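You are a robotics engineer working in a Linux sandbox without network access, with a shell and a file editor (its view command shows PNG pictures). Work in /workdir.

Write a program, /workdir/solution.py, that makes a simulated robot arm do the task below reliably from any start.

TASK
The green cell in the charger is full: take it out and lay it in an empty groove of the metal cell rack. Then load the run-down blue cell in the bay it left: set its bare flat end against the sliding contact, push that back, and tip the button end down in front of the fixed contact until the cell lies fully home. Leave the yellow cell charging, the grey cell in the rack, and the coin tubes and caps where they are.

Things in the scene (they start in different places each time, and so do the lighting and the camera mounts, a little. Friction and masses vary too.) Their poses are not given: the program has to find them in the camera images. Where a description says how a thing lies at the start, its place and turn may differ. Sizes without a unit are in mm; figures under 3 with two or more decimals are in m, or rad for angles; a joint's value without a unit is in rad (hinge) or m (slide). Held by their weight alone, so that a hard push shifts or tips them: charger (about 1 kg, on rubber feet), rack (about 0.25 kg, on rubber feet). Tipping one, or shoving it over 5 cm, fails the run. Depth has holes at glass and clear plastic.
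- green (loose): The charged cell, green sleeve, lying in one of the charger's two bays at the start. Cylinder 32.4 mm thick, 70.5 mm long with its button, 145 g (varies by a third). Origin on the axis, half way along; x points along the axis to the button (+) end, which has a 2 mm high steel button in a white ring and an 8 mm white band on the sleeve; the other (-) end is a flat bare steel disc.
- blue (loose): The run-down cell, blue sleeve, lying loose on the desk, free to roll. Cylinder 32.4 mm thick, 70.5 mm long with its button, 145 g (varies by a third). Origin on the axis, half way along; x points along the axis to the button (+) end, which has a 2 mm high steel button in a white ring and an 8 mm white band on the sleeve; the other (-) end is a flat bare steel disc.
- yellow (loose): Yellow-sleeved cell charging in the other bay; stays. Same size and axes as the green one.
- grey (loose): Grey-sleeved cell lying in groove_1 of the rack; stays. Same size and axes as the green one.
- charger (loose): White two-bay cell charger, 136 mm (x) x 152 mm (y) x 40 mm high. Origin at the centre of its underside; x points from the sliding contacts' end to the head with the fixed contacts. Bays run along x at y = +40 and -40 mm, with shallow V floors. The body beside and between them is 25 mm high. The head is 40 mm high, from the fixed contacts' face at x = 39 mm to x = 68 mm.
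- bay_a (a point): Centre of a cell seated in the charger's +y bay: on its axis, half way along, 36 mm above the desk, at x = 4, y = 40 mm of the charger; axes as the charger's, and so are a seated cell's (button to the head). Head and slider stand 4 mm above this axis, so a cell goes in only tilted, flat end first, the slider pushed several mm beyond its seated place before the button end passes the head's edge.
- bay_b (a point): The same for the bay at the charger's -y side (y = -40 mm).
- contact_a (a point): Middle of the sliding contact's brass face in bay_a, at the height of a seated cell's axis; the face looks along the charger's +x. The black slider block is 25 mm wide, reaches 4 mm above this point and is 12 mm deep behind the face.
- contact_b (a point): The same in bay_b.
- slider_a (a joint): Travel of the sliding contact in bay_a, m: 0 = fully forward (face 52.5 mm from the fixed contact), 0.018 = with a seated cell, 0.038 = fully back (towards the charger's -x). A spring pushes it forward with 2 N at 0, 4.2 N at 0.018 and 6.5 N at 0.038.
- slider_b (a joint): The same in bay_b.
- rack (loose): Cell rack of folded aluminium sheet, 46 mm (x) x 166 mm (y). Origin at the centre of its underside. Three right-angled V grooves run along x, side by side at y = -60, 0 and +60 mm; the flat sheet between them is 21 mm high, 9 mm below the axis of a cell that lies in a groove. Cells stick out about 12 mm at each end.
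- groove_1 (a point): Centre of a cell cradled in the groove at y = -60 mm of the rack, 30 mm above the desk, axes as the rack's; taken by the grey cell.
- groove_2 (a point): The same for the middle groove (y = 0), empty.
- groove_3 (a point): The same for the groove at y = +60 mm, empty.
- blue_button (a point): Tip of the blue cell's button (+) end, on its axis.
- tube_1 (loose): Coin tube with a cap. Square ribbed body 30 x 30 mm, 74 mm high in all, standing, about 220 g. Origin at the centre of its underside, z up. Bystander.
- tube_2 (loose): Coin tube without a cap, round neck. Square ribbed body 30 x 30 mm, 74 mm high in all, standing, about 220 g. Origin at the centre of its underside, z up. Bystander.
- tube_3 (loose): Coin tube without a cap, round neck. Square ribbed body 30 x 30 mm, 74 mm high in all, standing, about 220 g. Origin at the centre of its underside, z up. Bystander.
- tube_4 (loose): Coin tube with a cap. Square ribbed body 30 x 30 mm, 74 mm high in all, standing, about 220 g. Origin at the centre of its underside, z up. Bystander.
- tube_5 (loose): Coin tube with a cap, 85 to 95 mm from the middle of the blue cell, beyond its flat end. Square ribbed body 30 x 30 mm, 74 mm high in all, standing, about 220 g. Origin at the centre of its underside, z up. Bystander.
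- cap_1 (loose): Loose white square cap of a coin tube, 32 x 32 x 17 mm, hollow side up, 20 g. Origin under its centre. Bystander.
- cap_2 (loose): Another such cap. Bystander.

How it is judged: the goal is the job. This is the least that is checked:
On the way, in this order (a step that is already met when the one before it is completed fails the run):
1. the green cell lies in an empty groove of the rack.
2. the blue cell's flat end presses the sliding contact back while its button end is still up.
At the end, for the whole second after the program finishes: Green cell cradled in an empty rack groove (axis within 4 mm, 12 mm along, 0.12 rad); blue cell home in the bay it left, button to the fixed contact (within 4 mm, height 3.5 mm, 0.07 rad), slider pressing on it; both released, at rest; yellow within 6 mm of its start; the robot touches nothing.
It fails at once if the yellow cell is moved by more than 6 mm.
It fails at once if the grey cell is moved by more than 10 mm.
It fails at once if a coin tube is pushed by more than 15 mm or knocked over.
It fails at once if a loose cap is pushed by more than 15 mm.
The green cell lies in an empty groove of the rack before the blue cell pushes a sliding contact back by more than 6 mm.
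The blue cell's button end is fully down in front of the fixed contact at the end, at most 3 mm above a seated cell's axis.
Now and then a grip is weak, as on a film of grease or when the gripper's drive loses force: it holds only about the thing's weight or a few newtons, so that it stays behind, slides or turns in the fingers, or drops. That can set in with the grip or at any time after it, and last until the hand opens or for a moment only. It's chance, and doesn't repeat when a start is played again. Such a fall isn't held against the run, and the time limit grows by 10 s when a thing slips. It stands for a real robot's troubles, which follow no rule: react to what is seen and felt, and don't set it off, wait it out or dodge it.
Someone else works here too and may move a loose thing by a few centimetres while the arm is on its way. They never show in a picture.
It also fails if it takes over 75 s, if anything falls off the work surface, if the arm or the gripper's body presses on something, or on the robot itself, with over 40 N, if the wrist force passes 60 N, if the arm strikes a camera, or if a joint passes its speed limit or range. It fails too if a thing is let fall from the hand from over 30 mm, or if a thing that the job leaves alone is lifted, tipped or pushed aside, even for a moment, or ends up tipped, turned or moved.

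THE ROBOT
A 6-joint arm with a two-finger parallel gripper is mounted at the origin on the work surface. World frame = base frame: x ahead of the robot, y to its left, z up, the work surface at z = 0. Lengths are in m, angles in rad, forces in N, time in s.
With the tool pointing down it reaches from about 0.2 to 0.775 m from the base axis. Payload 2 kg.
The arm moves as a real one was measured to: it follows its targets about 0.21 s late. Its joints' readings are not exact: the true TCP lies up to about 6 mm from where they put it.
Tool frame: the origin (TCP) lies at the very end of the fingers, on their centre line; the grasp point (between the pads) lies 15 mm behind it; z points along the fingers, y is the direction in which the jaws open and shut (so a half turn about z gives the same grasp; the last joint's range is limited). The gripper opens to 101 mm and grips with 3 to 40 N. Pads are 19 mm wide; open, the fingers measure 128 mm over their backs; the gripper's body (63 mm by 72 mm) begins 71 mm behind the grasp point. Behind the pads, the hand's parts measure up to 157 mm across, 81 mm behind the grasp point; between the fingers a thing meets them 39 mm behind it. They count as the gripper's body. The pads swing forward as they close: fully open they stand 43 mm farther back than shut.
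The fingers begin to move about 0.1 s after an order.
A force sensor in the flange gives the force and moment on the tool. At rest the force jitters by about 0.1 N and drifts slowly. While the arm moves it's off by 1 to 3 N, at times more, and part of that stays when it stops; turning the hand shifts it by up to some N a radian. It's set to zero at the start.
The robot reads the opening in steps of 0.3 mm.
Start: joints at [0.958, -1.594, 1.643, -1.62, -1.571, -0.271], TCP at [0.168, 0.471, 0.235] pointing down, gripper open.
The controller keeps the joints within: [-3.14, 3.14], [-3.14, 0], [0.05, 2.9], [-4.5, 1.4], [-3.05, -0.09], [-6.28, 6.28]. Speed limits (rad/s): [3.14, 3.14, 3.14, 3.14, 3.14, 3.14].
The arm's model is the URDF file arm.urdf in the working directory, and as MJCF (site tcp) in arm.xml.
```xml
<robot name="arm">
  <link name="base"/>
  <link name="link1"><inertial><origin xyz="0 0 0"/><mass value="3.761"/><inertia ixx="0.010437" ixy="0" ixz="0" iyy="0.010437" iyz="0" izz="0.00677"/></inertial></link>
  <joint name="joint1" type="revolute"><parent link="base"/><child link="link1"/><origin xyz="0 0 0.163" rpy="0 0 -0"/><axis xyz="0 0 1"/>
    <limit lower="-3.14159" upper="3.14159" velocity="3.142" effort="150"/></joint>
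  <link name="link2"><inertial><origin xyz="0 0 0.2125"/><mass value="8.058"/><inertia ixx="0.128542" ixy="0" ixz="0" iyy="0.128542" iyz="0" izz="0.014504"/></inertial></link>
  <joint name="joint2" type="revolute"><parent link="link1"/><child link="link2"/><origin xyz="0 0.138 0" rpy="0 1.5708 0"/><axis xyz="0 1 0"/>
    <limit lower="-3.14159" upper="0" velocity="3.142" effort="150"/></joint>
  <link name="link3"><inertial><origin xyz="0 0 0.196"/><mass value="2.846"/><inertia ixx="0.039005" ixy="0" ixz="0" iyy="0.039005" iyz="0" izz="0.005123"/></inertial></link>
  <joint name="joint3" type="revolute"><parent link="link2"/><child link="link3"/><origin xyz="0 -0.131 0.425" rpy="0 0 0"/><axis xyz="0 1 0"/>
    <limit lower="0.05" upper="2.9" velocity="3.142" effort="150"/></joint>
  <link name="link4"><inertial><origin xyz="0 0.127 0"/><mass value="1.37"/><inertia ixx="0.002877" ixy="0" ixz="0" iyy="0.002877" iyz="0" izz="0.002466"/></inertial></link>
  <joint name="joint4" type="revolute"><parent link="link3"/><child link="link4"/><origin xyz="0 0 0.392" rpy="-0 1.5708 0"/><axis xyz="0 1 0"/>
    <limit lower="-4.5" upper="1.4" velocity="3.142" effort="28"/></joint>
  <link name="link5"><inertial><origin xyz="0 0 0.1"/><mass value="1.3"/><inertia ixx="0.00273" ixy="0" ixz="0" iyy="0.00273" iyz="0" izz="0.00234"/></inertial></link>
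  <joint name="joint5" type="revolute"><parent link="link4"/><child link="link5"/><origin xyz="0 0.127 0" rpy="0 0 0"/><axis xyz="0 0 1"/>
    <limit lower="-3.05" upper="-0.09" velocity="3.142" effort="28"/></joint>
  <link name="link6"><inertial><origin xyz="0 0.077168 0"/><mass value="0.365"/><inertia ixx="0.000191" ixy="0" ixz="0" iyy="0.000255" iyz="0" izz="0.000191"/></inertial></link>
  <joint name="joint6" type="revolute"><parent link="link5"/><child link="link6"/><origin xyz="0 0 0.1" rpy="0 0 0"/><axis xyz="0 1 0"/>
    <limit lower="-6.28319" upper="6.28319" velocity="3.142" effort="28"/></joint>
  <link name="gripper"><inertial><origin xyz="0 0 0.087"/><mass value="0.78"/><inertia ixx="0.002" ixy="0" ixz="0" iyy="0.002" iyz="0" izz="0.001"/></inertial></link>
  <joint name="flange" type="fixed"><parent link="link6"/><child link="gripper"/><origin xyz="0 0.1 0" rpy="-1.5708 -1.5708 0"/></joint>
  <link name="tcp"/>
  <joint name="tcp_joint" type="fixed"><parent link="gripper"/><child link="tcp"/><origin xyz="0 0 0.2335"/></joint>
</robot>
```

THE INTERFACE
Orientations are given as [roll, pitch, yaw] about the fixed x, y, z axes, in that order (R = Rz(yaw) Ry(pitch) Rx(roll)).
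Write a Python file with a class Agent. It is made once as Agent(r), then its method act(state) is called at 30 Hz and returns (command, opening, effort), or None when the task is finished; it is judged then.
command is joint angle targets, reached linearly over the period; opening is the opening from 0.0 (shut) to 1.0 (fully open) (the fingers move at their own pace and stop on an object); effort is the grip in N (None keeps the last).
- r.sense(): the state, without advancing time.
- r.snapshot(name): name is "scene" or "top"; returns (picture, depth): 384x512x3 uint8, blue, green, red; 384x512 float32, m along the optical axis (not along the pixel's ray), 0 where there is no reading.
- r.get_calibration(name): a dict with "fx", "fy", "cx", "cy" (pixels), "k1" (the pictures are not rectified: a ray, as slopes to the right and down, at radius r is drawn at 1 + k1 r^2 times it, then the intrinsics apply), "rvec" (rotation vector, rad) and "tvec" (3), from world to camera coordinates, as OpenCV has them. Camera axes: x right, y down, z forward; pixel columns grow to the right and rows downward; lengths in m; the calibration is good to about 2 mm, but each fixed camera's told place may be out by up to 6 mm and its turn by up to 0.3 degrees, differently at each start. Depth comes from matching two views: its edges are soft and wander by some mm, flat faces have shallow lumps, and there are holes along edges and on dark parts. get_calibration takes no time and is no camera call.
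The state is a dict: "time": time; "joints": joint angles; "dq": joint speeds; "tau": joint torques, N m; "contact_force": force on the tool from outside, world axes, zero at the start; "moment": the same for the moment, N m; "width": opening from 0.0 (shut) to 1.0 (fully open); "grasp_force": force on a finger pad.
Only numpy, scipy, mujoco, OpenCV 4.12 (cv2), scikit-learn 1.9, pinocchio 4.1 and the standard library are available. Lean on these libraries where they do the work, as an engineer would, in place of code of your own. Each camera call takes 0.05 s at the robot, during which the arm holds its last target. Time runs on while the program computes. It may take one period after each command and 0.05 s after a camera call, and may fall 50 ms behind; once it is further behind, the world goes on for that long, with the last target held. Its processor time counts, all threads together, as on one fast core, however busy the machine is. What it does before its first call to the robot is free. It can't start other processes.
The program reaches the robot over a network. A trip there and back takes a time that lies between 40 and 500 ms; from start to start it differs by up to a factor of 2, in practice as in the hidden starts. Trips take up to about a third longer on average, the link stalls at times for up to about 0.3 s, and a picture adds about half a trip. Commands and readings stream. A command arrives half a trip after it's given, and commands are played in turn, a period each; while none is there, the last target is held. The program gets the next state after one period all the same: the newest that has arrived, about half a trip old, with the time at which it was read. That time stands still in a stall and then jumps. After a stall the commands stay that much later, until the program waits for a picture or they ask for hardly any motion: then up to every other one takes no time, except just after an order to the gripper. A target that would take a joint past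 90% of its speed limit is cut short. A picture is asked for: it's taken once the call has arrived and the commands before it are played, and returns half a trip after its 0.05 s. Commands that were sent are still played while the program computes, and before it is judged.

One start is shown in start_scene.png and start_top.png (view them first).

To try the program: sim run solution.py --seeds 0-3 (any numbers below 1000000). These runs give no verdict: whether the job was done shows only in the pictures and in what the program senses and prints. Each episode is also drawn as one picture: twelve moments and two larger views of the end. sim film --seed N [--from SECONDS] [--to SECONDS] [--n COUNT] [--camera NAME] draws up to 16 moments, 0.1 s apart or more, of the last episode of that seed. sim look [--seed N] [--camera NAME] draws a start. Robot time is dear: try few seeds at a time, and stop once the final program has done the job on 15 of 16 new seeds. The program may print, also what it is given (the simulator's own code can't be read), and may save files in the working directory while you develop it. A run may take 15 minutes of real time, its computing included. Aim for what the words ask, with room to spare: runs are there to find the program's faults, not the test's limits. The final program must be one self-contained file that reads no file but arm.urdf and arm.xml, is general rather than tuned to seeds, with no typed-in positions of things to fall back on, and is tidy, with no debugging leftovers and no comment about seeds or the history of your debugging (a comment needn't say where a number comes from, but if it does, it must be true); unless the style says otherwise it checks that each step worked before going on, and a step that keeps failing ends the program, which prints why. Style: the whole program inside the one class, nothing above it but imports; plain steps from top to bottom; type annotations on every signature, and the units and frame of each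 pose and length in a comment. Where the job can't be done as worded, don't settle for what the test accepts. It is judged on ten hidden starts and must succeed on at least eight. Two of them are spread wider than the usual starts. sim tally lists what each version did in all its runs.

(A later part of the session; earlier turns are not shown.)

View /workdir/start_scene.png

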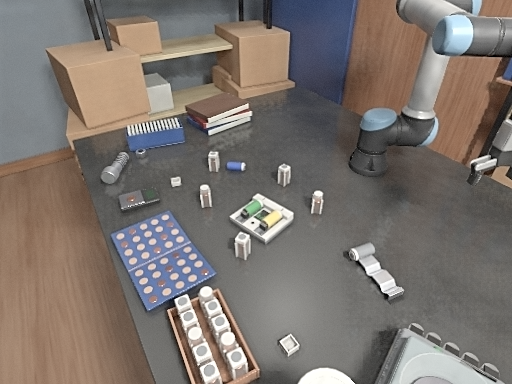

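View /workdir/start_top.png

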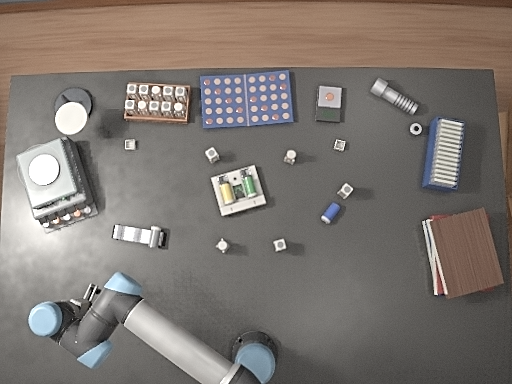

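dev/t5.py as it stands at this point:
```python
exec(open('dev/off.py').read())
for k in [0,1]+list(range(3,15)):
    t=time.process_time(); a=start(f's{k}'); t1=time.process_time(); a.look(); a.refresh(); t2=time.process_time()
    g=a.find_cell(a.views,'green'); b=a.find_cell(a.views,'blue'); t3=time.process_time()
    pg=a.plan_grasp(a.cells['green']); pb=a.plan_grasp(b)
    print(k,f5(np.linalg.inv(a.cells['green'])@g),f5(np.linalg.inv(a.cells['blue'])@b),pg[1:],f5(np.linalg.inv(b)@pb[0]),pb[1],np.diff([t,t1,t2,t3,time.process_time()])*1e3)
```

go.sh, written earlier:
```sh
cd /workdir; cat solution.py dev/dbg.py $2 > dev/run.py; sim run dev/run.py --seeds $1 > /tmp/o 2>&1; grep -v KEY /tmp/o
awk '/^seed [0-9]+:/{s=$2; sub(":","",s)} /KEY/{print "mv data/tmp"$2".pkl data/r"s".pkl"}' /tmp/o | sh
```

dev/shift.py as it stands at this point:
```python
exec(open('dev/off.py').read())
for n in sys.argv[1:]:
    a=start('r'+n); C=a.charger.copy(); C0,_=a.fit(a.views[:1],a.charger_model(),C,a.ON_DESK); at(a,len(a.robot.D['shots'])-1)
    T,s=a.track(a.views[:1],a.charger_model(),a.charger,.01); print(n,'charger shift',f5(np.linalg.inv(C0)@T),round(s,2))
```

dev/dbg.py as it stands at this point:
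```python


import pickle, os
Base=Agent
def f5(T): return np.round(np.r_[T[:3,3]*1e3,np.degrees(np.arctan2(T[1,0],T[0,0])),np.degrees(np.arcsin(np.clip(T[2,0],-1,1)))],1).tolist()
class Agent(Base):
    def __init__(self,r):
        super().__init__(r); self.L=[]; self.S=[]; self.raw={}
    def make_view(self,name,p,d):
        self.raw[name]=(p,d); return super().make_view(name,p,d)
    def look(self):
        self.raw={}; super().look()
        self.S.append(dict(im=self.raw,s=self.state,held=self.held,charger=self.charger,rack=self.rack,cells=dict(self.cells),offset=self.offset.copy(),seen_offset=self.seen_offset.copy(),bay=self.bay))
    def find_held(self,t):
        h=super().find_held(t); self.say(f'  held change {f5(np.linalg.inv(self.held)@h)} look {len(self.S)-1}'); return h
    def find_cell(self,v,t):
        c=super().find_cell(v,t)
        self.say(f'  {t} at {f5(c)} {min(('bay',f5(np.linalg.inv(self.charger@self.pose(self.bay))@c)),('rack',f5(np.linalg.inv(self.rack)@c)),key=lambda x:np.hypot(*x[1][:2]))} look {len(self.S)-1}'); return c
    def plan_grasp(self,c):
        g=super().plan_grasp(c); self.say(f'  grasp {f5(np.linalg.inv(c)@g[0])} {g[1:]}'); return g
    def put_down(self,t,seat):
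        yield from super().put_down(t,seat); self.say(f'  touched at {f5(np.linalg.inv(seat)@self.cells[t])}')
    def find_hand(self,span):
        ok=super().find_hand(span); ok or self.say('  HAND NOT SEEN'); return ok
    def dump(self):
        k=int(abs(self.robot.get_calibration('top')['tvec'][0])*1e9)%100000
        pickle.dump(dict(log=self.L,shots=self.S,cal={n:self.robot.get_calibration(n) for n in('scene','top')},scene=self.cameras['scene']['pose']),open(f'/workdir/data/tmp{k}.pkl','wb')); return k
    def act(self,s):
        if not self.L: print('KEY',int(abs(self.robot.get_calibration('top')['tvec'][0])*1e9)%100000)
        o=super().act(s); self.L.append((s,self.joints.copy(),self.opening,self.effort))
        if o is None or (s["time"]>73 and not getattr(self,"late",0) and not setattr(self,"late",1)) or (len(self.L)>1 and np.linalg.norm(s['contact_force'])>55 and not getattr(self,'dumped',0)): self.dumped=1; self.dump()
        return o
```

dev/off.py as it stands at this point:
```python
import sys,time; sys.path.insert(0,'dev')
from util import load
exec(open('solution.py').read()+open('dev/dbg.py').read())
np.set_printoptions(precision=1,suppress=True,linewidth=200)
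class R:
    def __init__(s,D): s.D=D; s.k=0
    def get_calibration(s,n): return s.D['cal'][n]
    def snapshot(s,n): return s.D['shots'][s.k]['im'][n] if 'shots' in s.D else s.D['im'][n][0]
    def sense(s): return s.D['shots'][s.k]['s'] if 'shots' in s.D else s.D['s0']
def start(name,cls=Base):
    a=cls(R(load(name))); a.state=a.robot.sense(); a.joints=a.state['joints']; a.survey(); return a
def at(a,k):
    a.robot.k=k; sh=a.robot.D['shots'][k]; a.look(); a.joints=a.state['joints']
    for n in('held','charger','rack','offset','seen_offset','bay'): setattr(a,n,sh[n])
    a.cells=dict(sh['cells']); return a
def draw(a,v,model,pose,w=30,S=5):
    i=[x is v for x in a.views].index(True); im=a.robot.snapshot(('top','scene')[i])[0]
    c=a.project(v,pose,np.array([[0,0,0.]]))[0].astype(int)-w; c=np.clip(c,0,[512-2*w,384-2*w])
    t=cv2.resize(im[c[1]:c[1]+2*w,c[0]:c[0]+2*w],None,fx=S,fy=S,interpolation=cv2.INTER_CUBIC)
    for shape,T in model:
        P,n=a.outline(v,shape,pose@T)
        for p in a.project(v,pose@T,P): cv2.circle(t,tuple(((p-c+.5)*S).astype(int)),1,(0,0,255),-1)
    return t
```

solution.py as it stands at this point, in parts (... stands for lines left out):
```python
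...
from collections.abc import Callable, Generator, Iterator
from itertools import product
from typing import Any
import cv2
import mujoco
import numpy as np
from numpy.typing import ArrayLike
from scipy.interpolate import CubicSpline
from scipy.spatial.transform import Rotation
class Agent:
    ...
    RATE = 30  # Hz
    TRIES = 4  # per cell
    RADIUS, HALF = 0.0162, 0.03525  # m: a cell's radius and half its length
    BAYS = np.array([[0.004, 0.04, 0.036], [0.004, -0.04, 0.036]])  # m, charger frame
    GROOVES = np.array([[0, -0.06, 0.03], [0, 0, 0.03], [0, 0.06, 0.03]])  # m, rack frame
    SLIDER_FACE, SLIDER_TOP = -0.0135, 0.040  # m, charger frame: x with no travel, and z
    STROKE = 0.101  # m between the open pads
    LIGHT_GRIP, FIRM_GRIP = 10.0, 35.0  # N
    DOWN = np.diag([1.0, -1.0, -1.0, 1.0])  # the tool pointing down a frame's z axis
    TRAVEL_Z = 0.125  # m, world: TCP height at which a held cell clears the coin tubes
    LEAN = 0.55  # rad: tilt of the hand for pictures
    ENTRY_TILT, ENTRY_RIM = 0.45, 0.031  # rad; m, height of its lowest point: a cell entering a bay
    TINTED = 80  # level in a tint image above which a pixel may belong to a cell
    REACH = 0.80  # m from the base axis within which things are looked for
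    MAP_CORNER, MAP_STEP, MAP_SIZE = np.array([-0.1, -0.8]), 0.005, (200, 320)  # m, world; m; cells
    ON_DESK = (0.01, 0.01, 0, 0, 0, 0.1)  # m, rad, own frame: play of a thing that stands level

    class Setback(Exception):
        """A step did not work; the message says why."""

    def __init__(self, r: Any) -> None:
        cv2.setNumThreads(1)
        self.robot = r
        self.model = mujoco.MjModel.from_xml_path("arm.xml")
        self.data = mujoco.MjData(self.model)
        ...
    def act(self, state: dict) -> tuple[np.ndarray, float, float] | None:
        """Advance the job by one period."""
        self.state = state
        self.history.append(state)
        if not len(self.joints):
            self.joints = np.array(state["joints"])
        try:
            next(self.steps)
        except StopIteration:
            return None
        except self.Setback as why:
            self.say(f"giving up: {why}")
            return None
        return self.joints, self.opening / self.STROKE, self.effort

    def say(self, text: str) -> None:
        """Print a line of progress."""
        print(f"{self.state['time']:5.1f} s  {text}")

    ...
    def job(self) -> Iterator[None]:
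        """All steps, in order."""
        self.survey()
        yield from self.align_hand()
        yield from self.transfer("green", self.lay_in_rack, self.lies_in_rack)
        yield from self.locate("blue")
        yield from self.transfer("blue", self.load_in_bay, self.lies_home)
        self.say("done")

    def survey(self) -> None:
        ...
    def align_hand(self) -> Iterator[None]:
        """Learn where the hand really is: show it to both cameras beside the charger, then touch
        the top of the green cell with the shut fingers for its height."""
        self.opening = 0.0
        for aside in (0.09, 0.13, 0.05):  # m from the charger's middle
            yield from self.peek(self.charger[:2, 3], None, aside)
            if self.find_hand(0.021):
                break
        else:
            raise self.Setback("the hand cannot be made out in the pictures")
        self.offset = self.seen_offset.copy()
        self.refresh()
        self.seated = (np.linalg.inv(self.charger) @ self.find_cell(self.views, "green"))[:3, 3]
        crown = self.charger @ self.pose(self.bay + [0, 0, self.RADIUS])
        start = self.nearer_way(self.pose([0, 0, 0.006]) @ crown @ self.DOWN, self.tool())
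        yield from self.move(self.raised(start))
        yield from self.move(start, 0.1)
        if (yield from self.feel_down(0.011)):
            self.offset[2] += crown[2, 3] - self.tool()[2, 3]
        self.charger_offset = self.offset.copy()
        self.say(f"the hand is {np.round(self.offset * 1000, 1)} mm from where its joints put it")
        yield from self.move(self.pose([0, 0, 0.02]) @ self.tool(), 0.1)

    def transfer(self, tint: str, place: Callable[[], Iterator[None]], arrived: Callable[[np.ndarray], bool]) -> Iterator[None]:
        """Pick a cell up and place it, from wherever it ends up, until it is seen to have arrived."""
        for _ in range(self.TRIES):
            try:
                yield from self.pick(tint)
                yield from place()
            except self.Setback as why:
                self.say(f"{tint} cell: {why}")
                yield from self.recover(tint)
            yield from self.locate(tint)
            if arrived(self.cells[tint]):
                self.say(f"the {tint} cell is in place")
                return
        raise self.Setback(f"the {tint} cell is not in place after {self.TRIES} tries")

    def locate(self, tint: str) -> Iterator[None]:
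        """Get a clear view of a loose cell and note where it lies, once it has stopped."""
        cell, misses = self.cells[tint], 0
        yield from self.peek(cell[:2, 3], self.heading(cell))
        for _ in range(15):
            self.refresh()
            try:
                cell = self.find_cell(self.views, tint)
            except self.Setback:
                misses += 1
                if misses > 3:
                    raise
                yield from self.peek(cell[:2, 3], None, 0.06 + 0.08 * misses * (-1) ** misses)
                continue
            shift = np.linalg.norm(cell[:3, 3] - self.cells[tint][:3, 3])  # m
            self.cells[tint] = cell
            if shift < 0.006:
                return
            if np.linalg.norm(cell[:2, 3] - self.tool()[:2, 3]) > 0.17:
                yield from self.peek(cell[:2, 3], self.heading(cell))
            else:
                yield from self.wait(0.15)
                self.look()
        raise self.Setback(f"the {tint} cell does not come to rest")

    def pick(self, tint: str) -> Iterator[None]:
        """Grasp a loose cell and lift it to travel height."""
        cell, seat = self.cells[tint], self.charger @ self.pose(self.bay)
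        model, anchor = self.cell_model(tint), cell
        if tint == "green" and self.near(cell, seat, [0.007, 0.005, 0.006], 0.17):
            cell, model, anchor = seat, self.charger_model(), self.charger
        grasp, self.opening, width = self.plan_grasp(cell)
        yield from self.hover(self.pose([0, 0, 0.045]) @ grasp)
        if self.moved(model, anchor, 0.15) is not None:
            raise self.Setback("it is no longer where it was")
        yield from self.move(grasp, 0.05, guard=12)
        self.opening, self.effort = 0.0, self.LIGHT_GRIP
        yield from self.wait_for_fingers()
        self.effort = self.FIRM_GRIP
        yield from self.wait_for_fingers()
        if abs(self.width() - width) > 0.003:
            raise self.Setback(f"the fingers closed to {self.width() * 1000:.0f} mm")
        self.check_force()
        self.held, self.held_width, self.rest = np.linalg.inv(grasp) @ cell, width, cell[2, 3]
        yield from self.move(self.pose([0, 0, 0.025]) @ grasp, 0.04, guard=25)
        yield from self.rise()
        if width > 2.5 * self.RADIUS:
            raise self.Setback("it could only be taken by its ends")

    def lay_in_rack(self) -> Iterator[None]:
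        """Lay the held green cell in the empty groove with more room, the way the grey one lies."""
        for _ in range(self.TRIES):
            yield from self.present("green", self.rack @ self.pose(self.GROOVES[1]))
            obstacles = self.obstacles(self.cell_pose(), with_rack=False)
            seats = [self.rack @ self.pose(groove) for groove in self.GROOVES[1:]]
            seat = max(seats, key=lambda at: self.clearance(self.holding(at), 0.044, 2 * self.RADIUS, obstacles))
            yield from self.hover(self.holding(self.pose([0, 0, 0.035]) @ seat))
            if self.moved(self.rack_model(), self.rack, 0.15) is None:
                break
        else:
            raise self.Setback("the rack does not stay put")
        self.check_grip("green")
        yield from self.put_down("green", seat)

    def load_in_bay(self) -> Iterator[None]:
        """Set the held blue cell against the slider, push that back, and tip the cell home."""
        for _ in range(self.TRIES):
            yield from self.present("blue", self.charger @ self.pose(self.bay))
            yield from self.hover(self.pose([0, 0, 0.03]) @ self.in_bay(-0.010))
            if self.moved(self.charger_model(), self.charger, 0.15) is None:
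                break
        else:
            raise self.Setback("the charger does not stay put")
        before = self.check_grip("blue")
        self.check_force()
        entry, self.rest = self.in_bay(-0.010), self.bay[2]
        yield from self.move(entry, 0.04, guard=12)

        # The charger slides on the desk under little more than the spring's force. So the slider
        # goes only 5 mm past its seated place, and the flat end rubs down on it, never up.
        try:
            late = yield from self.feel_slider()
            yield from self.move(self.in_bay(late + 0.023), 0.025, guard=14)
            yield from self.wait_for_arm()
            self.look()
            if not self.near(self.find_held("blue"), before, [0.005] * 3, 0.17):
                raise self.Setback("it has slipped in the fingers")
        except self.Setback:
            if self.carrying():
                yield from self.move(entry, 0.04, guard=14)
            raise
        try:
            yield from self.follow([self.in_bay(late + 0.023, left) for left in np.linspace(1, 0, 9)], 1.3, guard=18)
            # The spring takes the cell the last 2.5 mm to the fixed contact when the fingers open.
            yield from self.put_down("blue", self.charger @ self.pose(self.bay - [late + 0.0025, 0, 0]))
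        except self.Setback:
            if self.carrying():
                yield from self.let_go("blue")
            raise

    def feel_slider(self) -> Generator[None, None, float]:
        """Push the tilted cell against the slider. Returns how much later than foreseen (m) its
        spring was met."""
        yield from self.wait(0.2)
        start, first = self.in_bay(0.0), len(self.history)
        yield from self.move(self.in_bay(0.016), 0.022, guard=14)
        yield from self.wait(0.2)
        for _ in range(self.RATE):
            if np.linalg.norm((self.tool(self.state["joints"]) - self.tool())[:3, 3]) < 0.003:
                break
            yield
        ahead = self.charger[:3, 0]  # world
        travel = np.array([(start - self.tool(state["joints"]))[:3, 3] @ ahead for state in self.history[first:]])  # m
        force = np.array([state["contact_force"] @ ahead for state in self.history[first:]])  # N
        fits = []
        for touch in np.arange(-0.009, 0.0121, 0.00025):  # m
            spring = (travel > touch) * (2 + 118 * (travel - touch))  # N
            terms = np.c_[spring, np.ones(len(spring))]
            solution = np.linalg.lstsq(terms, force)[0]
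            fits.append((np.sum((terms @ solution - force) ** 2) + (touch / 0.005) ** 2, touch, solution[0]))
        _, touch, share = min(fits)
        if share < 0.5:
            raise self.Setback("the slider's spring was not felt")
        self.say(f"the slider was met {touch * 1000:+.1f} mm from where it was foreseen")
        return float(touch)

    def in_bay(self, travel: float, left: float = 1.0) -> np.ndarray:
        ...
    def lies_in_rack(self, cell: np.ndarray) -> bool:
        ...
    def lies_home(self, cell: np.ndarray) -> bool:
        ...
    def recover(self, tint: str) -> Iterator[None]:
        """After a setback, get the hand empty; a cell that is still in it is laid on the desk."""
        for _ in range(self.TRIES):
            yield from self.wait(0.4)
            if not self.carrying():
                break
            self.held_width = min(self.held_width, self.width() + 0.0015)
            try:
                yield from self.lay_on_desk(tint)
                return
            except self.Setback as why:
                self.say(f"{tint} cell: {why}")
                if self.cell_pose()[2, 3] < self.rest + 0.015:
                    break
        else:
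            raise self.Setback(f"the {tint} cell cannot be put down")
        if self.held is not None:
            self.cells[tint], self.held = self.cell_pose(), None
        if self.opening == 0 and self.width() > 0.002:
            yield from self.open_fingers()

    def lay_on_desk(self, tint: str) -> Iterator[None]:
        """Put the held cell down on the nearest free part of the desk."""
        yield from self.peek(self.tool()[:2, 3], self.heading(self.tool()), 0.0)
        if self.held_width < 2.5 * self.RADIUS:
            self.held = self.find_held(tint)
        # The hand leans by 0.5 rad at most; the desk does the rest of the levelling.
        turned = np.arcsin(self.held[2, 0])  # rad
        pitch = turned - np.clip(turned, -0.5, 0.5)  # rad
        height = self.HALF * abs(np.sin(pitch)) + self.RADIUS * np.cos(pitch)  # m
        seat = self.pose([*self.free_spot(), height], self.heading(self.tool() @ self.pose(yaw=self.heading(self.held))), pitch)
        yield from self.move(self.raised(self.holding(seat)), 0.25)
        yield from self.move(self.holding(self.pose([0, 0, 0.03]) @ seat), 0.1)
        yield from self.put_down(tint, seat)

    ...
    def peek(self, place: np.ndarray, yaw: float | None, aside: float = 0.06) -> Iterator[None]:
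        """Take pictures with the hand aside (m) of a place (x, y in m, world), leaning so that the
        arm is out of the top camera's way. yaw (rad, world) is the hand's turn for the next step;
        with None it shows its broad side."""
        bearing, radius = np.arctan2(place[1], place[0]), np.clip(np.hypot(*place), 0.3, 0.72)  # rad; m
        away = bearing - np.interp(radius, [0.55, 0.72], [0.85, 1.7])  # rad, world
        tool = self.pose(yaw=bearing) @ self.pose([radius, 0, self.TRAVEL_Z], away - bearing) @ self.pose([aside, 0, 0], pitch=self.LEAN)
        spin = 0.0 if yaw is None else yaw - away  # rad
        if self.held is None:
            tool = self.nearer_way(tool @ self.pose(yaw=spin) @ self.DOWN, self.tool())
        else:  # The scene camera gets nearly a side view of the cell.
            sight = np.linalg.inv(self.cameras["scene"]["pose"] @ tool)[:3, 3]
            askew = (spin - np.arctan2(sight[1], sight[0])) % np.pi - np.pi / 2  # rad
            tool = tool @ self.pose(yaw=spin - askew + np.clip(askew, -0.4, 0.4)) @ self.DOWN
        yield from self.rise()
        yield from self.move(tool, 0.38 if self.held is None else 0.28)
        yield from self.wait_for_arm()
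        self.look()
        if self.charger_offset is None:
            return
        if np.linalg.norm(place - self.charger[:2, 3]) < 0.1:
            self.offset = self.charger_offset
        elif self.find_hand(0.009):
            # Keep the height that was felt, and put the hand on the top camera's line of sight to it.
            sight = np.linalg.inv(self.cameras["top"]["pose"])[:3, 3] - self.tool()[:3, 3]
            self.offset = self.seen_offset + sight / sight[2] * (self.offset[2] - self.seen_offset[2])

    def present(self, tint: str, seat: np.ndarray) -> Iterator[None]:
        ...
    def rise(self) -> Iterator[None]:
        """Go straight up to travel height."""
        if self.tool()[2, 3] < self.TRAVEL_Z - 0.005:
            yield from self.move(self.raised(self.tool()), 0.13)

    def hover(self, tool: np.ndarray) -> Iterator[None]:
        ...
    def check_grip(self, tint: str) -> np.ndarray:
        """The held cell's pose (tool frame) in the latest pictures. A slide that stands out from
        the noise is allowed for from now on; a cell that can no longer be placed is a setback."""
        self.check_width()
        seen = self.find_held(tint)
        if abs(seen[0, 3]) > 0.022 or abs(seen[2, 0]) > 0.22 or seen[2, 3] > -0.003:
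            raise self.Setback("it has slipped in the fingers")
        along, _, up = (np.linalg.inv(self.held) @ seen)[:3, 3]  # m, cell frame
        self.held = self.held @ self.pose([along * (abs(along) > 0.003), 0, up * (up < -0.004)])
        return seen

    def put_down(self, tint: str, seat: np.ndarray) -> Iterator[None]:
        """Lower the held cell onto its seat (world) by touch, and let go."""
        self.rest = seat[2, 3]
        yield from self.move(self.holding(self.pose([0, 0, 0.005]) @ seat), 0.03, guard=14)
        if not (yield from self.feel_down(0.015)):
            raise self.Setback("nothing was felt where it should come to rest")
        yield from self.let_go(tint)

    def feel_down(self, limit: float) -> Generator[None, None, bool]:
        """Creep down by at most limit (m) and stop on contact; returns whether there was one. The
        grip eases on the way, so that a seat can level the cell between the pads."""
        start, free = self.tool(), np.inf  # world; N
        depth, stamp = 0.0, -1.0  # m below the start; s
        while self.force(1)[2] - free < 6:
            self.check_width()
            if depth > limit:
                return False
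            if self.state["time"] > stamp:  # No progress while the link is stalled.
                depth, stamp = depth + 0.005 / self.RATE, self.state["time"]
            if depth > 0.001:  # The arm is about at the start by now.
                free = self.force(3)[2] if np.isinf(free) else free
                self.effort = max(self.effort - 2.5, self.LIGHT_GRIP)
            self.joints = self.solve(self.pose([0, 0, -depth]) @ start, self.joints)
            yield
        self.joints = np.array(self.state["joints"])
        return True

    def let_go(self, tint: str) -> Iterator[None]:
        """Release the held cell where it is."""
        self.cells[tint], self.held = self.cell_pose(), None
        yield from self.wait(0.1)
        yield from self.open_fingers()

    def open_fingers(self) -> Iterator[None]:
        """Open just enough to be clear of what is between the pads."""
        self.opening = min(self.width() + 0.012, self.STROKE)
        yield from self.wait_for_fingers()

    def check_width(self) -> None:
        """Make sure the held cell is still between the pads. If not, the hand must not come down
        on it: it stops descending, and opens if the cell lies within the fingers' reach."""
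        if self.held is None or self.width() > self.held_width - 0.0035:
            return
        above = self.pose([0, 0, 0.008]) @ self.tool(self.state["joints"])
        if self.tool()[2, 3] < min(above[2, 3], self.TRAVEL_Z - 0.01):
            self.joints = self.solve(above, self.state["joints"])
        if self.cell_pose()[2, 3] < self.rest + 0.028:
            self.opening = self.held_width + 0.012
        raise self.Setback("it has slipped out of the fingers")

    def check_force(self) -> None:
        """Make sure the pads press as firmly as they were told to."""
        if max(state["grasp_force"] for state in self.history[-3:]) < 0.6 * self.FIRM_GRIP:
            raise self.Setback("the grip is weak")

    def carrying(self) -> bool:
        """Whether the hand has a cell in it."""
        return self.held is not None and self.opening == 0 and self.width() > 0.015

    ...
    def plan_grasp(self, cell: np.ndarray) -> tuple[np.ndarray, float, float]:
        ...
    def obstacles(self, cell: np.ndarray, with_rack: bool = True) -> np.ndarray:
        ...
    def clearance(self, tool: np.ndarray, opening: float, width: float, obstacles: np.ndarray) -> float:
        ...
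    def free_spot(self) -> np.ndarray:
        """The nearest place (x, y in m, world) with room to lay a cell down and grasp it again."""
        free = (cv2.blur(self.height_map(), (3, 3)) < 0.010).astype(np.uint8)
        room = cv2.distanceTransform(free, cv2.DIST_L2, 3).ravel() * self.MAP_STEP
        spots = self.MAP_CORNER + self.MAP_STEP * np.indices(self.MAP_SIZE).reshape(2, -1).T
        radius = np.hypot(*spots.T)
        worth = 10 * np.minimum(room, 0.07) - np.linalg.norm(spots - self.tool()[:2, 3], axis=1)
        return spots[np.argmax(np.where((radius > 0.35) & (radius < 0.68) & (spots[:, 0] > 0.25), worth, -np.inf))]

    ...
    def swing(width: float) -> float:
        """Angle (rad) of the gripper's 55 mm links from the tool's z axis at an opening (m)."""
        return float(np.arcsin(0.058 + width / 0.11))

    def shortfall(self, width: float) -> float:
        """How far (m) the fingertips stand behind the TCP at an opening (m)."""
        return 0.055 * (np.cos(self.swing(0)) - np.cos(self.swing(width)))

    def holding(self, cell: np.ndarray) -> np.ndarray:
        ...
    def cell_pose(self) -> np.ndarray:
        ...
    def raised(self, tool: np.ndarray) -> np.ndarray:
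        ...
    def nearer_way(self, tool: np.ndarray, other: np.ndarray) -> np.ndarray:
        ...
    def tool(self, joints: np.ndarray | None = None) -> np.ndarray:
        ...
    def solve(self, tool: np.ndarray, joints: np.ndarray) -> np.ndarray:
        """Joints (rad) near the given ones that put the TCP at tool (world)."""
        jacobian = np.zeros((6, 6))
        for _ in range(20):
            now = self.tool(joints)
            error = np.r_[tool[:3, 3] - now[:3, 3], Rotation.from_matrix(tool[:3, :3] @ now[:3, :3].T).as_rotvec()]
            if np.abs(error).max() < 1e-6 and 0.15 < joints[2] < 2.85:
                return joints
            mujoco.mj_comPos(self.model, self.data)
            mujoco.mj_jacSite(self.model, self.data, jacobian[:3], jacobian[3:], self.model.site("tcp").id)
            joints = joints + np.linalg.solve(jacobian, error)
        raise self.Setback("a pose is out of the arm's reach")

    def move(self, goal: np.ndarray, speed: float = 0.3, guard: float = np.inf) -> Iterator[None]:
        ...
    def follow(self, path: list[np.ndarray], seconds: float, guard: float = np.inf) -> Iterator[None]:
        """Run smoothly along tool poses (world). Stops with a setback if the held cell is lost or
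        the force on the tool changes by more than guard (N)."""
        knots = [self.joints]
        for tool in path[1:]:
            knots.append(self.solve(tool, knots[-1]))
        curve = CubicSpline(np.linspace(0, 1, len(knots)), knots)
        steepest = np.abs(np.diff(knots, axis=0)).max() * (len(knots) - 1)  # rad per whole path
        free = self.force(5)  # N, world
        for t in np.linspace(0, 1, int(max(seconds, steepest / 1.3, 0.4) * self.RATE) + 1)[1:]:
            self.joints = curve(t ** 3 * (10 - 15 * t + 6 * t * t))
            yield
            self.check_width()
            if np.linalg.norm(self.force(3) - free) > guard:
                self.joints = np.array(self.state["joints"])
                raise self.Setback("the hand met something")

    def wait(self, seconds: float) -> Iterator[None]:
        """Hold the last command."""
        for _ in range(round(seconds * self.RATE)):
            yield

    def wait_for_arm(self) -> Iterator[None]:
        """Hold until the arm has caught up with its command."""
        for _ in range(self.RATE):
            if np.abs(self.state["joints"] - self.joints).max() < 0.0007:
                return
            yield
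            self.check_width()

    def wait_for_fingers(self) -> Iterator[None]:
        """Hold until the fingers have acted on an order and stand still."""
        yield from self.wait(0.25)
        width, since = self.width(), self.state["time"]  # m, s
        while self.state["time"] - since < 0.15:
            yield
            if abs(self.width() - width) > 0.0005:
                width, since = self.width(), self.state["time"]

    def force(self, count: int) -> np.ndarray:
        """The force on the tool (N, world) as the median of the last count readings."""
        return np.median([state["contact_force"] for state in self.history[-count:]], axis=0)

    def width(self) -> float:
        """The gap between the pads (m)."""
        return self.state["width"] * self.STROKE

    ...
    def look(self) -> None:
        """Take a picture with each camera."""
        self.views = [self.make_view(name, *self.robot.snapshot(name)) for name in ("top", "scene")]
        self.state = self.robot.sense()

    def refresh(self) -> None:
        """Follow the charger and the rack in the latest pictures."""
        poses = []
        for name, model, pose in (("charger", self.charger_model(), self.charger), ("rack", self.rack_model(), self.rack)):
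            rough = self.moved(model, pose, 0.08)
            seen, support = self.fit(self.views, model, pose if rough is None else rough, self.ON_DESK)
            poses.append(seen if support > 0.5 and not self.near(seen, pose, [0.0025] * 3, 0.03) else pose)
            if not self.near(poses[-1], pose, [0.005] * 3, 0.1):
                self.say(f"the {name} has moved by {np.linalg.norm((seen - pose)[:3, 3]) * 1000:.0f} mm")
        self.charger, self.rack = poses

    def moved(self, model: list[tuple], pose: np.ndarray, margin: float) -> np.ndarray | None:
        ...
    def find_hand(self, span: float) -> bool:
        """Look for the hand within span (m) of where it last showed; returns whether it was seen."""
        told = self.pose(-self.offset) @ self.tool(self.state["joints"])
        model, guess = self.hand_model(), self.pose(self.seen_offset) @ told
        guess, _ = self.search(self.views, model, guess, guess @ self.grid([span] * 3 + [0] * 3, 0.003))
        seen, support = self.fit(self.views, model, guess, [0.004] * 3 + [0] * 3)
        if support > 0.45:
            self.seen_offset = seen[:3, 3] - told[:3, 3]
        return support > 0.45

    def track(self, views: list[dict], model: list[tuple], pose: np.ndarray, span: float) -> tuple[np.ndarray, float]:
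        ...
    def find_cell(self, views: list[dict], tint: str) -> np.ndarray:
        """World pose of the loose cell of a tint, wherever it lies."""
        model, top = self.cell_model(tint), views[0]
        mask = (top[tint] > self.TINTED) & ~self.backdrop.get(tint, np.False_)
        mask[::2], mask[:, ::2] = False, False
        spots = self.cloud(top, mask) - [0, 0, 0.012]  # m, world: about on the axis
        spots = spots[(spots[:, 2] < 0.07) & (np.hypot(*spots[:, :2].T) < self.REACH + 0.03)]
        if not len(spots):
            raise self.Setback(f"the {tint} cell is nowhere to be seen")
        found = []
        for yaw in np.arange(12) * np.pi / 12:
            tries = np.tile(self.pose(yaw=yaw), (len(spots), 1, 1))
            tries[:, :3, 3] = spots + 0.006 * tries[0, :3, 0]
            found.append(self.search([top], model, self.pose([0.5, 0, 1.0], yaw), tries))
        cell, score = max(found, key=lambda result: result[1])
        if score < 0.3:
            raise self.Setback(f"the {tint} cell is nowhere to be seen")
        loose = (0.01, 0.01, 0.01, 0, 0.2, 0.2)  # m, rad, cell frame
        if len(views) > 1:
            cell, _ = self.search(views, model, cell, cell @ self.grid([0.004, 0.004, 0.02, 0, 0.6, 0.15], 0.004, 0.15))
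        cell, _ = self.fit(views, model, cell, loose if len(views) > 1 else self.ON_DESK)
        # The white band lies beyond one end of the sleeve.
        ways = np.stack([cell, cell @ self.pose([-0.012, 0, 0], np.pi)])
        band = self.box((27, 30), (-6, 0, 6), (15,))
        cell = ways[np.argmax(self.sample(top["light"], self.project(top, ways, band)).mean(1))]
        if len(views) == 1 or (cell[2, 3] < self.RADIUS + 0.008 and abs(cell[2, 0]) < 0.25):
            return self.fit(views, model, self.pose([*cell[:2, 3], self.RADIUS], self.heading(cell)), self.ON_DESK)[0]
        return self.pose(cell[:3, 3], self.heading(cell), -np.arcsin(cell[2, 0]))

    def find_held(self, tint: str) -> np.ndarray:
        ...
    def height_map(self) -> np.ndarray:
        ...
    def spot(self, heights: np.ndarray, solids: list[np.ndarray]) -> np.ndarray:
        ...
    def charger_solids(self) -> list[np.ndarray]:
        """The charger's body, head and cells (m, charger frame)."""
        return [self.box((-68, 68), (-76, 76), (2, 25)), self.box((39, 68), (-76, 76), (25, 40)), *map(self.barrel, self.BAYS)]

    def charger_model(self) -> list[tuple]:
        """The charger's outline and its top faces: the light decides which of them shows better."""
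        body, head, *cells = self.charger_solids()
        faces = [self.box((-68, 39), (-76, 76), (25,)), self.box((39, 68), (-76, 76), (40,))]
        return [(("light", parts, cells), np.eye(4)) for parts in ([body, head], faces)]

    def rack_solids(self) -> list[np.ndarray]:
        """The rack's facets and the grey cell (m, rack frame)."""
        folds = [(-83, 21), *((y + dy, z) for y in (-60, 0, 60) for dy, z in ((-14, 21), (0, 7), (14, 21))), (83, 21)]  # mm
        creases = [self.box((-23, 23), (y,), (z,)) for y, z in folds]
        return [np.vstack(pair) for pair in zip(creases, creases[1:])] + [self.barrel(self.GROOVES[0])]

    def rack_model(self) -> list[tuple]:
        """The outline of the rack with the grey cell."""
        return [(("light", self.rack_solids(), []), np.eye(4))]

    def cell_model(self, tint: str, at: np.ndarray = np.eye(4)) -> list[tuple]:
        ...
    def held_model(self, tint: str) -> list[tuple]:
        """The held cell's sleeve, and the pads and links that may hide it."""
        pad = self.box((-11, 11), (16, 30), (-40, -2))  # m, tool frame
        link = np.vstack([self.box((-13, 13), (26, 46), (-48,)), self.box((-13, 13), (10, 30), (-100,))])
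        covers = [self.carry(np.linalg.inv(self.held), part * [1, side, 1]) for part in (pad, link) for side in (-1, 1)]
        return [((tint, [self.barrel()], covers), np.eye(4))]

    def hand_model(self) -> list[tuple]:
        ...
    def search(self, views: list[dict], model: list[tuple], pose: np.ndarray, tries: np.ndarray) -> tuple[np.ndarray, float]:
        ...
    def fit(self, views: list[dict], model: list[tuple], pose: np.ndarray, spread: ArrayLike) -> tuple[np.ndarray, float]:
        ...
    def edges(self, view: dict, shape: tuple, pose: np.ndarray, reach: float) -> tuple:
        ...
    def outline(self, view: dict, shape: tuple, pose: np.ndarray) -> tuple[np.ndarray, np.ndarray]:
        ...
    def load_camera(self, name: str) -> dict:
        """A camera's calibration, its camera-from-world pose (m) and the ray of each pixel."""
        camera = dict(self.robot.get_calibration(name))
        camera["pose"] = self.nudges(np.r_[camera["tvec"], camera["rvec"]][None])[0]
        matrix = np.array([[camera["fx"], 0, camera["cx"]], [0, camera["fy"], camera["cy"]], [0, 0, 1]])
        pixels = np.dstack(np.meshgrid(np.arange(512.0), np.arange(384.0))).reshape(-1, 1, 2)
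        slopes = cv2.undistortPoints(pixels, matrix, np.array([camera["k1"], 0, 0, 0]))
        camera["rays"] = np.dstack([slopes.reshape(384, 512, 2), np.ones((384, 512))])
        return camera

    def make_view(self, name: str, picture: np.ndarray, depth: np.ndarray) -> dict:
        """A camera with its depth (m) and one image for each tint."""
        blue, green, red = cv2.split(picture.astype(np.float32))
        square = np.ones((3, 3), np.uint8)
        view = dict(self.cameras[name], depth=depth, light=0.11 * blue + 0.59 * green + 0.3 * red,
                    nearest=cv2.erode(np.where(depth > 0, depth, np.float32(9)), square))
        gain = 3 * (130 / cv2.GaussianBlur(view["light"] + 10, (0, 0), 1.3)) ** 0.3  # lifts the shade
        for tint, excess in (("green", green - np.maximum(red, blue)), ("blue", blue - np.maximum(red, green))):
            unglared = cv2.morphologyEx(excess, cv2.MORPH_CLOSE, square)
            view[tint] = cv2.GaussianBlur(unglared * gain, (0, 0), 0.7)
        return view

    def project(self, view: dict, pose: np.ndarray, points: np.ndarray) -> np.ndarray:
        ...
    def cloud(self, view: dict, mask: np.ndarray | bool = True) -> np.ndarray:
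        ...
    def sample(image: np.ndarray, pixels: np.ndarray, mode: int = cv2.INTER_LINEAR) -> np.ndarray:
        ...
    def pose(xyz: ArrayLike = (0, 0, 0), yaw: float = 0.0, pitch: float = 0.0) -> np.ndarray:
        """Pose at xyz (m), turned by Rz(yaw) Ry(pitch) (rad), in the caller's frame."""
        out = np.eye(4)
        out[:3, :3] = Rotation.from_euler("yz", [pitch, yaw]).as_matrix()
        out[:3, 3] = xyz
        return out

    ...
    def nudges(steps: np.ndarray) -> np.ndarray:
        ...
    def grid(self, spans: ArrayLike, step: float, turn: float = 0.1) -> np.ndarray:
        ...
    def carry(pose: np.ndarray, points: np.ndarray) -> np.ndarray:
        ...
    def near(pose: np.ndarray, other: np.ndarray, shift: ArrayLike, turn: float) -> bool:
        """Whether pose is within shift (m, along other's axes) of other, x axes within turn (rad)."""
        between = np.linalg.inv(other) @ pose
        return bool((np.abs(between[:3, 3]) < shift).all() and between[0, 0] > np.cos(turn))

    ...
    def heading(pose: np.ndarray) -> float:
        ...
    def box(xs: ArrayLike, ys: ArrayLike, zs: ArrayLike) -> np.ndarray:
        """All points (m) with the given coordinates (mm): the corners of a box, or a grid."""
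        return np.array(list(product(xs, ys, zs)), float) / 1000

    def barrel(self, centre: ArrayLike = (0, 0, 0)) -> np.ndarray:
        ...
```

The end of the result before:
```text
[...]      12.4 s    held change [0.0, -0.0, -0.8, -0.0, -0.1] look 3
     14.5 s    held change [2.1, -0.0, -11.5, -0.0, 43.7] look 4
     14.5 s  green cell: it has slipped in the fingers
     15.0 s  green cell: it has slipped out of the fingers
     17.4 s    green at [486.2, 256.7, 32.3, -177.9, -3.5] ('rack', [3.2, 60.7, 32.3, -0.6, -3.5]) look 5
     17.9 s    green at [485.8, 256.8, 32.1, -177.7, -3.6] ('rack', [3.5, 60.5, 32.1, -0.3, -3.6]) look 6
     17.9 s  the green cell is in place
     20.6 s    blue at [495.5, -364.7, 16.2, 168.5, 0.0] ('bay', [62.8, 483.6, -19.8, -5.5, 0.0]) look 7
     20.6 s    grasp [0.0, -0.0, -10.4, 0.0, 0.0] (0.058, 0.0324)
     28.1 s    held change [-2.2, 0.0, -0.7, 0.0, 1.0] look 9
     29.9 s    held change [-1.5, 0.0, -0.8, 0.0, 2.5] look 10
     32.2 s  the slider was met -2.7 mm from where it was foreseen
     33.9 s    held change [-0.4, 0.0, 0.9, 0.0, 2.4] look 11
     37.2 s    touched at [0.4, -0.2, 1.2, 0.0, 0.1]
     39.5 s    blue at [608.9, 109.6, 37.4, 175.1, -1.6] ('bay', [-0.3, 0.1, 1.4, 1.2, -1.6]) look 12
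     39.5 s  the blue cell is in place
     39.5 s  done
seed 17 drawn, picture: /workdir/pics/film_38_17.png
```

```bash
cd /workdir; cat > dev/t13.py <<'E'
exec(open('dev/off.py').read())
Base.say=lambda s,t:None
rng=np.random.default_rng(0)
def P(a):
    r=rng.uniform(.015,.05); t=rng.uniform(0,6.28); return a.pose([r*np.cos(t),r*np.sin(t),0],rng.uniform(-.3,.3))
def gap(a,m,p):
    _, before = a.search(a.views, m, p, p @ a.grid([0.003, 0.003, 0, 0, 0, 0], 0.003)); _, after = a.search(a.views, m, p, p @ a.grid([0.06, 0.06, 0, 0, 0, 0.3], 0.005)); return before,after
for n in(1,5,6,7,8,9,10,12,13,14,15,16,17):
    a=start(f'r{n}'); S=a.robot.D['shots']; o=[]
    hb=[k for k in range(5,len(S)) if S[k]['held'] is None and S[k]['s']['width']>.55][0]; hc=[k for k in range(hb,len(S)) if S[k]['held'] is not None][:2]
    for name,k,f in(('Cg',2,lambda:(a.charger_model(),a.charger)),('R',4,lambda:(a.rack_model(),a.rack)),('B',hb,lambda:(a.cell_model('blue'),a.cells['blue'])),('Cb',hc[1],lambda:(a.charger_model(),a.charger))):
        at(a,k); m,p=f(); b,af=gap(a,m,p); o+=[f'{name} {b:.2f}/{af-b:+.2f}',sum(a.moved(m,p@P(a),.15) is not None for _ in range(6))]
    for k,w in((1,'charger'),(3,'rack'),(hc[0],'charger')):
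        e=[]
        for _ in range(4):
            at(a,k); p=getattr(a,w); setattr(a,w,p@P(a)); a.refresh(); e.append(np.linalg.norm((getattr(a,w)-p)[:2,3])*1e3)
        o+=[w,round(max(e),1)]
    print(n,*o)
a=start('r15'); at(a,6); c=a.find_cell(a.views,'blue'); O=a.carry(np.linalg.inv(c),a.obstacles(c))*1e3; print(O[(abs(O[:,0])<30)&(abs(O[:,1])<60)])
E
python dev/t13.py
```

```text
1 Cg 0.75/+0.00 6 R 0.66/+0.00 6 B 0.78/+0.00 6 Cb 0.67/+0.00 6 charger 0.3 rack 1.1 charger 0.3
5 Cg 0.74/+0.00 6 R 0.68/+0.00 6 B 0.74/+0.00 4 Cb 0.85/+0.00 6 charger 0.1 rack 0.1 charger 0.4
6 Cg 0.80/+0.00 6 R 0.77/+0.00 6 B 0.52/-0.00 4 Cb 0.77/-0.02 6 charger 0.3 rack 0.1 charger 0.5
7 Cg 0.80/+0.00 6 R 0.81/+0.00 6 B 0.84/+0.00 6 Cb 0.74/-0.01 6 charger 0.1 rack 0.6 charger 0.5
8 Cg 0.76/+0.00 6 R 0.80/+0.00 6 B 0.58/+0.00 4 Cb 0.75/-0.02 6 charger 0.2 rack 0.2 charger 0.3
9 Cg 0.76/+0.00 6 R 0.65/+0.00 6 B 0.81/-0.00 5 Cb 0.66/-0.02 6 charger 0.1 rack 0.3 charger 1.1
10 Cg 0.77/+0.00 6 R 0.60/+0.00 6 B 0.63/-0.00 4 Cb 0.77/+0.00 6 charger 0.2 rack 0.1 charger 0.3
12 Cg 0.84/+0.00 6 R 0.68/+0.00 6 B 0.77/-0.01 6 Cb 0.81/+0.00 6 charger 0.2 rack 0.6 charger 0.5
13 Cg 0.83/+0.00 6 R 0.78/+0.00 6 B 0.72/-0.00 6 Cb 0.83/+0.00 6 charger 0.1 rack 0.5 charger 0.4
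14 Cg 0.74/+0.00 6 R 0.59/-0.03 6 B 0.80/+0.00 5 Cb 0.73/+0.00 6 charger 0.2 rack 1.4 charger 0.4
15 Cg 0.82/+0.00 6 R 0.68/-0.00 6 B 0.82/+0.00 6 Cb 0.63/+0.00 6 charger 0.2 rack 0.7 charger 0.4
16 Cg 0.78/+0.00 6 R 0.78/+0.00 6 B 0.54/-0.01 5 Cb 0.75/+0.00 6 charger 0.1 rack 0.1 charger 0.3
17 Cg 0.75/+0.00 5 R 0.57/+0.00 6 B 0.77/+0.00 6 Cb 0.74/+0.00 6 charger 0.3 rack 0.2 charger 0.5
[[ -9.4  28.2   0.6]
 [-14.4  27.6   4.2]
 [-29.9  30.7   8.1]]
```

```bash
cd /workdir; cat > solution.py <<'E'
from collections.abc import Callable, Generator, Iterator
from itertools import product
from typing import Any

import cv2
import mujoco
import numpy as np
from numpy.typing import ArrayLike
from scipy.interpolate import CubicSpline
from scipy.spatial.transform import Rotation


class Agent:
    """Moves the green cell from the charger to the rack, then loads the blue cell in its bay.

    job() lists the steps; they are generators that yield once per control period.
    Poses are 4x4 matrices in m. "World" is the base frame as the top camera sees it: the scene
    camera and the arm are both lined up with it before a cell is grasped. A cell's frame has x
    towards its button and z as near to up as it can be.
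    """

    RATE = 30  # Hz
    TRIES = 4  # for each step
    RADIUS, HALF = 0.0162, 0.03525  # m: a cell's radius and half its length
    BAYS = np.array([[0.004, 0.04, 0.036], [0.004, -0.04, 0.036]])  # m, charger frame
    GROOVES = np.array([[0, -0.06, 0.03], [0, 0, 0.03], [0, 0.06, 0.03]])  # m, rack frame
    SLIDER_FACE, SLIDER_TOP = -0.0135, 0.040  # m, charger frame: its x with no travel, and its z
    ENTRY_TILT, ENTRY_RIM = 0.45, 0.031  # rad; m above the desk: lowest point of an entering cell
    STROKE = 0.101  # m between the open pads
    LIGHT_GRIP, FIRM_GRIP = 10.0, 35.0  # N
    DOWN = np.diag([1.0, -1.0, -1.0, 1.0])  # the tool's pose pointing down a frame's z axis
    TRAVEL_Z = 0.125  # m, world: TCP height at which a held cell clears the coin tubes
    LEAN = 0.55  # rad: tilt of the hand for pictures
    REACH = 0.80  # m from the base axis within which things are looked for
    TINTED = 80  # level in a tint image above which a pixel may belong to a cell
    MAP_CORNER, MAP_STEP = np.array([-0.1, -0.8]), 0.005  # m, world: the height map's grid
    MAP_SIZE = (200, 320)  # squares along x and y
    ON_DESK = (0.01, 0.01, 0, 0, 0, 0.1)  # m and rad, own frame: play of a thing that stands level

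    class Setback(Exception):
        """A step did not work; the message says why."""

    def __init__(self, r: Any) -> None:
        cv2.setNumThreads(1)
        self.robot = r
        self.model = mujoco.MjModel.from_xml_path("arm.xml")
        self.data = mujoco.MjData(self.model)
        self.cameras = {name: self.load_camera(name) for name in ("top", "scene")}
        self.views: list[dict] = []  # the latest pictures: top, then scene
        self.backdrop: dict[str, np.ndarray] = {}  # top camera: where other things have a tint
        self.state: dict = {}
        self.history: list[dict] = []  # all states so far
        self.joints = np.zeros(0)  # rad, as last commanded
        self.opening, self.effort = self.STROKE, self.LIGHT_GRIP  # m and N, as last commanded
        self.offset = np.zeros(3)  # m, world: the true TCP less the one the joints give
        self.charger_offset: np.ndarray | None = None  # m, world: the same at the charger
        self.seen_offset = np.zeros(3)  # m, world: the same as the last pictures showed it
        self.charger, self.rack = np.eye(4), np.eye(4)  # m, world
        self.cells: dict[str, np.ndarray] = {}  # m, world: each cell's last known pose
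        self.bay = self.BAYS[0]  # m, charger frame: the green cell's bay
        self.seated = self.BAYS[0]  # m, charger frame: where pictures put a cell that is home there
        self.held: np.ndarray | None = None  # m, tool frame: pose of the cell in the hand
        self.held_width = 0.0  # m between the pads on that cell
        self.rest = 0.0  # m, world: height at which its middle would lie if it fell
        self.steps = self.job()

    def act(self, state: dict) -> tuple[np.ndarray, float, float] | None:
        """Advance the job by one period."""
        self.state = state
        self.history.append(state)
        if not len(self.joints):
            self.joints = np.array(state["joints"])
        try:
            next(self.steps)
        except StopIteration:
            return None
        except self.Setback as why:
            self.say(f"giving up: {why}")
            return None
        return self.joints, self.opening / self.STROKE, self.effort

    def say(self, text: str) -> None:
        """Print a line of progress."""
        print(f"{self.state['time']:5.1f} s  {text}")

    # ------------------------------------------------------------------ the job

    def job(self) -> Iterator[None]:
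        """All steps, in order."""
        yield from self.survey()
        self.align_cameras()
        yield from self.align_hand()
        yield from self.transfer("green", self.lay_in_rack, self.lies_in_rack)
        yield from self.locate("blue")
        yield from self.transfer("blue", self.load_in_bay, self.lies_home)
        self.say("done")

    def survey(self) -> Iterator[None]:
        """Find everything with the top camera; if that fails, swing the arm aside and try again."""
        try:
            self.find_all(0.6)
        except self.Setback as why:
            self.say(str(why))
            yield from self.move(self.pose(yaw=0.5) @ self.tool())
            yield from self.wait_for_arm()
            self.find_all(0.45)

    def align_cameras(self) -> None:
        """Correct the scene camera's pose so that it sees things where the top camera does."""
        scene = self.views[1]
        loaded = self.charger_model() + self.cell_model("green", self.pose(self.bay))
        tries = self.charger @ self.grid([0.03, 0.03, 0, 0, 0, 0], 0.002)  # m, world
        seen, _ = self.search([scene], loaded, self.charger, tries)  # m, world
        scene["pose"] = scene["pose"] @ seen @ np.linalg.inv(self.charger)
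        things = [(loaded, self.charger), (self.rack_model(), self.rack),
                  (self.cell_model("blue"), self.cells["blue"])]
        model = [(shape, scene["pose"] @ pose @ at)  # m, scene camera frame
                 for shapes, pose in things for shape, at in shapes]
        mount, _ = self.fit([scene], model, np.linalg.inv(scene["pose"]),  # m, world
                            [0.006] * 3 + [0.004] * 3)
        self.cameras["scene"]["pose"] = scene["pose"] @ mount @ scene["pose"]

    def align_hand(self) -> Iterator[None]:
        """Learn where the hand really is: show it to both cameras beside the charger, then touch
        the top of the green cell with the shut fingers for its height."""
        self.opening = 0.0
        for aside in (0.09, 0.13, 0.05):  # m from the charger's middle
            yield from self.peek(self.charger[:2, 3], None, aside)
            if not self.find_hand(0.024):
                continue
            self.offset = self.seen_offset.copy()
            self.refresh()
            green = self.find_cell(self.views, "green")  # m, world
            self.seated = (np.linalg.inv(self.charger) @ green)[:3, 3]
            self.cells["green"] = self.charger @ self.pose(self.bay)
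            above = self.cells["green"] @ self.pose([0, 0, self.RADIUS + 0.007])  # m, world
            yield from self.hover(self.nearer_way(above @ self.DOWN, self.tool()))
            if self.moved(self.charger_model(), self.charger) is None:
                break
        else:
            raise self.Setback("the hand cannot be lined up with the charger")
        if not (yield from self.feel_down(0.014)):
            raise self.Setback("the green cell was not felt where it was seen")
        self.offset[2] += self.bay[2] + self.RADIUS - self.tool()[2, 3]
        self.charger_offset = self.offset.copy()
        self.say(f"the hand is {np.round(self.offset * 1000, 1)} mm from where its joints put it")
        yield from self.move(self.pose([0, 0, 0.02]) @ self.tool(), 0.1)

    def transfer(self, tint: str, place: Callable[[], Iterator[None]],
                 arrived: Callable[[np.ndarray], bool]) -> Iterator[None]:
        """Pick a cell up and place it, from wherever it ends up, until it is seen to be there."""
        for _ in range(self.TRIES):
            try:
                yield from self.pick(tint)
                yield from place()
            except self.Setback as why:
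                self.say(f"{tint} cell: {why}")
                yield from self.recover(tint)
            yield from self.locate(tint)
            if arrived(self.cells[tint]):
                self.say(f"the {tint} cell is in place")
                return
            self.say(f"the {tint} cell is not in place yet")
        raise self.Setback(f"the {tint} cell is not in place after {self.TRIES} tries")

    def locate(self, tint: str) -> Iterator[None]:
        """Get a clear view of a loose cell and note where it lies, once it has stopped."""
        cell, misses = self.cells[tint], 0  # m, world
        yield from self.peek(cell[:2, 3], self.heading(cell))
        for _ in range(15):
            self.refresh()
            try:
                cell = self.find_cell(self.views, tint)
            except self.Setback:
                misses += 1
                if misses == self.TRIES:
                    raise
                yield from self.peek(cell[:2, 3], None, 0.06 + 0.07 * misses * (-1) ** misses)
                continue
            shift = np.linalg.norm(cell[:3, 3] - self.cells[tint][:3, 3])  # m
            self.cells[tint] = cell
            if shift < 0.006:
                return
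            if np.linalg.norm(cell[:2, 3] - self.tool()[:2, 3]) > 0.17:
                yield from self.peek(cell[:2, 3], self.heading(cell))
            else:
                yield from self.wait(0.15)
                self.look()
        raise self.Setback(f"the {tint} cell does not come to rest")

    def pick(self, tint: str) -> Iterator[None]:
        """Grasp a loose cell and lift it to travel height."""
        cell, seat = self.cells[tint], self.charger @ self.pose(self.bay)  # m, world
        model, anchor = self.cell_model(tint), cell  # what to watch, and its pose (m, world)
        if tint == "green" and self.near(cell, seat, [0.007, 0.005, 0.006], 0.17):
            cell, model, anchor = seat, self.charger_model(), self.charger
        grasp, self.opening, width = self.plan_grasp(cell)  # m, world; m; m
        yield from self.hover(self.pose([0, 0, 0.045]) @ grasp)
        if self.moved(model, anchor) is not None:
            raise self.Setback("it is no longer where it was")
        yield from self.move(grasp, 0.05, guard=12)

        self.opening, self.effort = 0.0, self.LIGHT_GRIP
        yield from self.wait_for_fingers()
        self.effort = self.FIRM_GRIP
        yield from self.wait_for_fingers()
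        if abs(self.width() - width) > 0.003:
            raise self.Setback(f"the fingers closed to {self.width() * 1000:.0f} mm")
        self.check_force()
        self.held, self.held_width, self.rest = np.linalg.inv(grasp) @ cell, width, cell[2, 3]

        yield from self.move(self.pose([0, 0, 0.025]) @ grasp, 0.04, guard=25)
        yield from self.rise()
        if width > 2.5 * self.RADIUS:
            raise self.Setback("it could only be taken by its ends")

    def lay_in_rack(self) -> Iterator[None]:
        """Lay the held green cell in the empty groove with more room, button along the rack's x."""
        for _ in range(self.TRIES):
            yield from self.present("green", self.rack @ self.pose(self.GROOVES[1]))
            obstacles = self.obstacles(self.cell_pose(), with_rack=False)  # m, world
            seats = [self.rack @ self.pose(groove) for groove in self.GROOVES[1:]]  # m, world
            rooms = [self.clearance(self.holding(seat), 0.044, self.held_width, obstacles)  # m
                     for seat in seats]
            seat = seats[np.argmax(rooms)]
            yield from self.hover(self.holding(self.pose([0, 0, 0.035]) @ seat))
            if self.moved(self.rack_model(), self.rack) is None:
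                break
        else:
            raise self.Setback("the rack does not stay put")
        self.check_grip("green")
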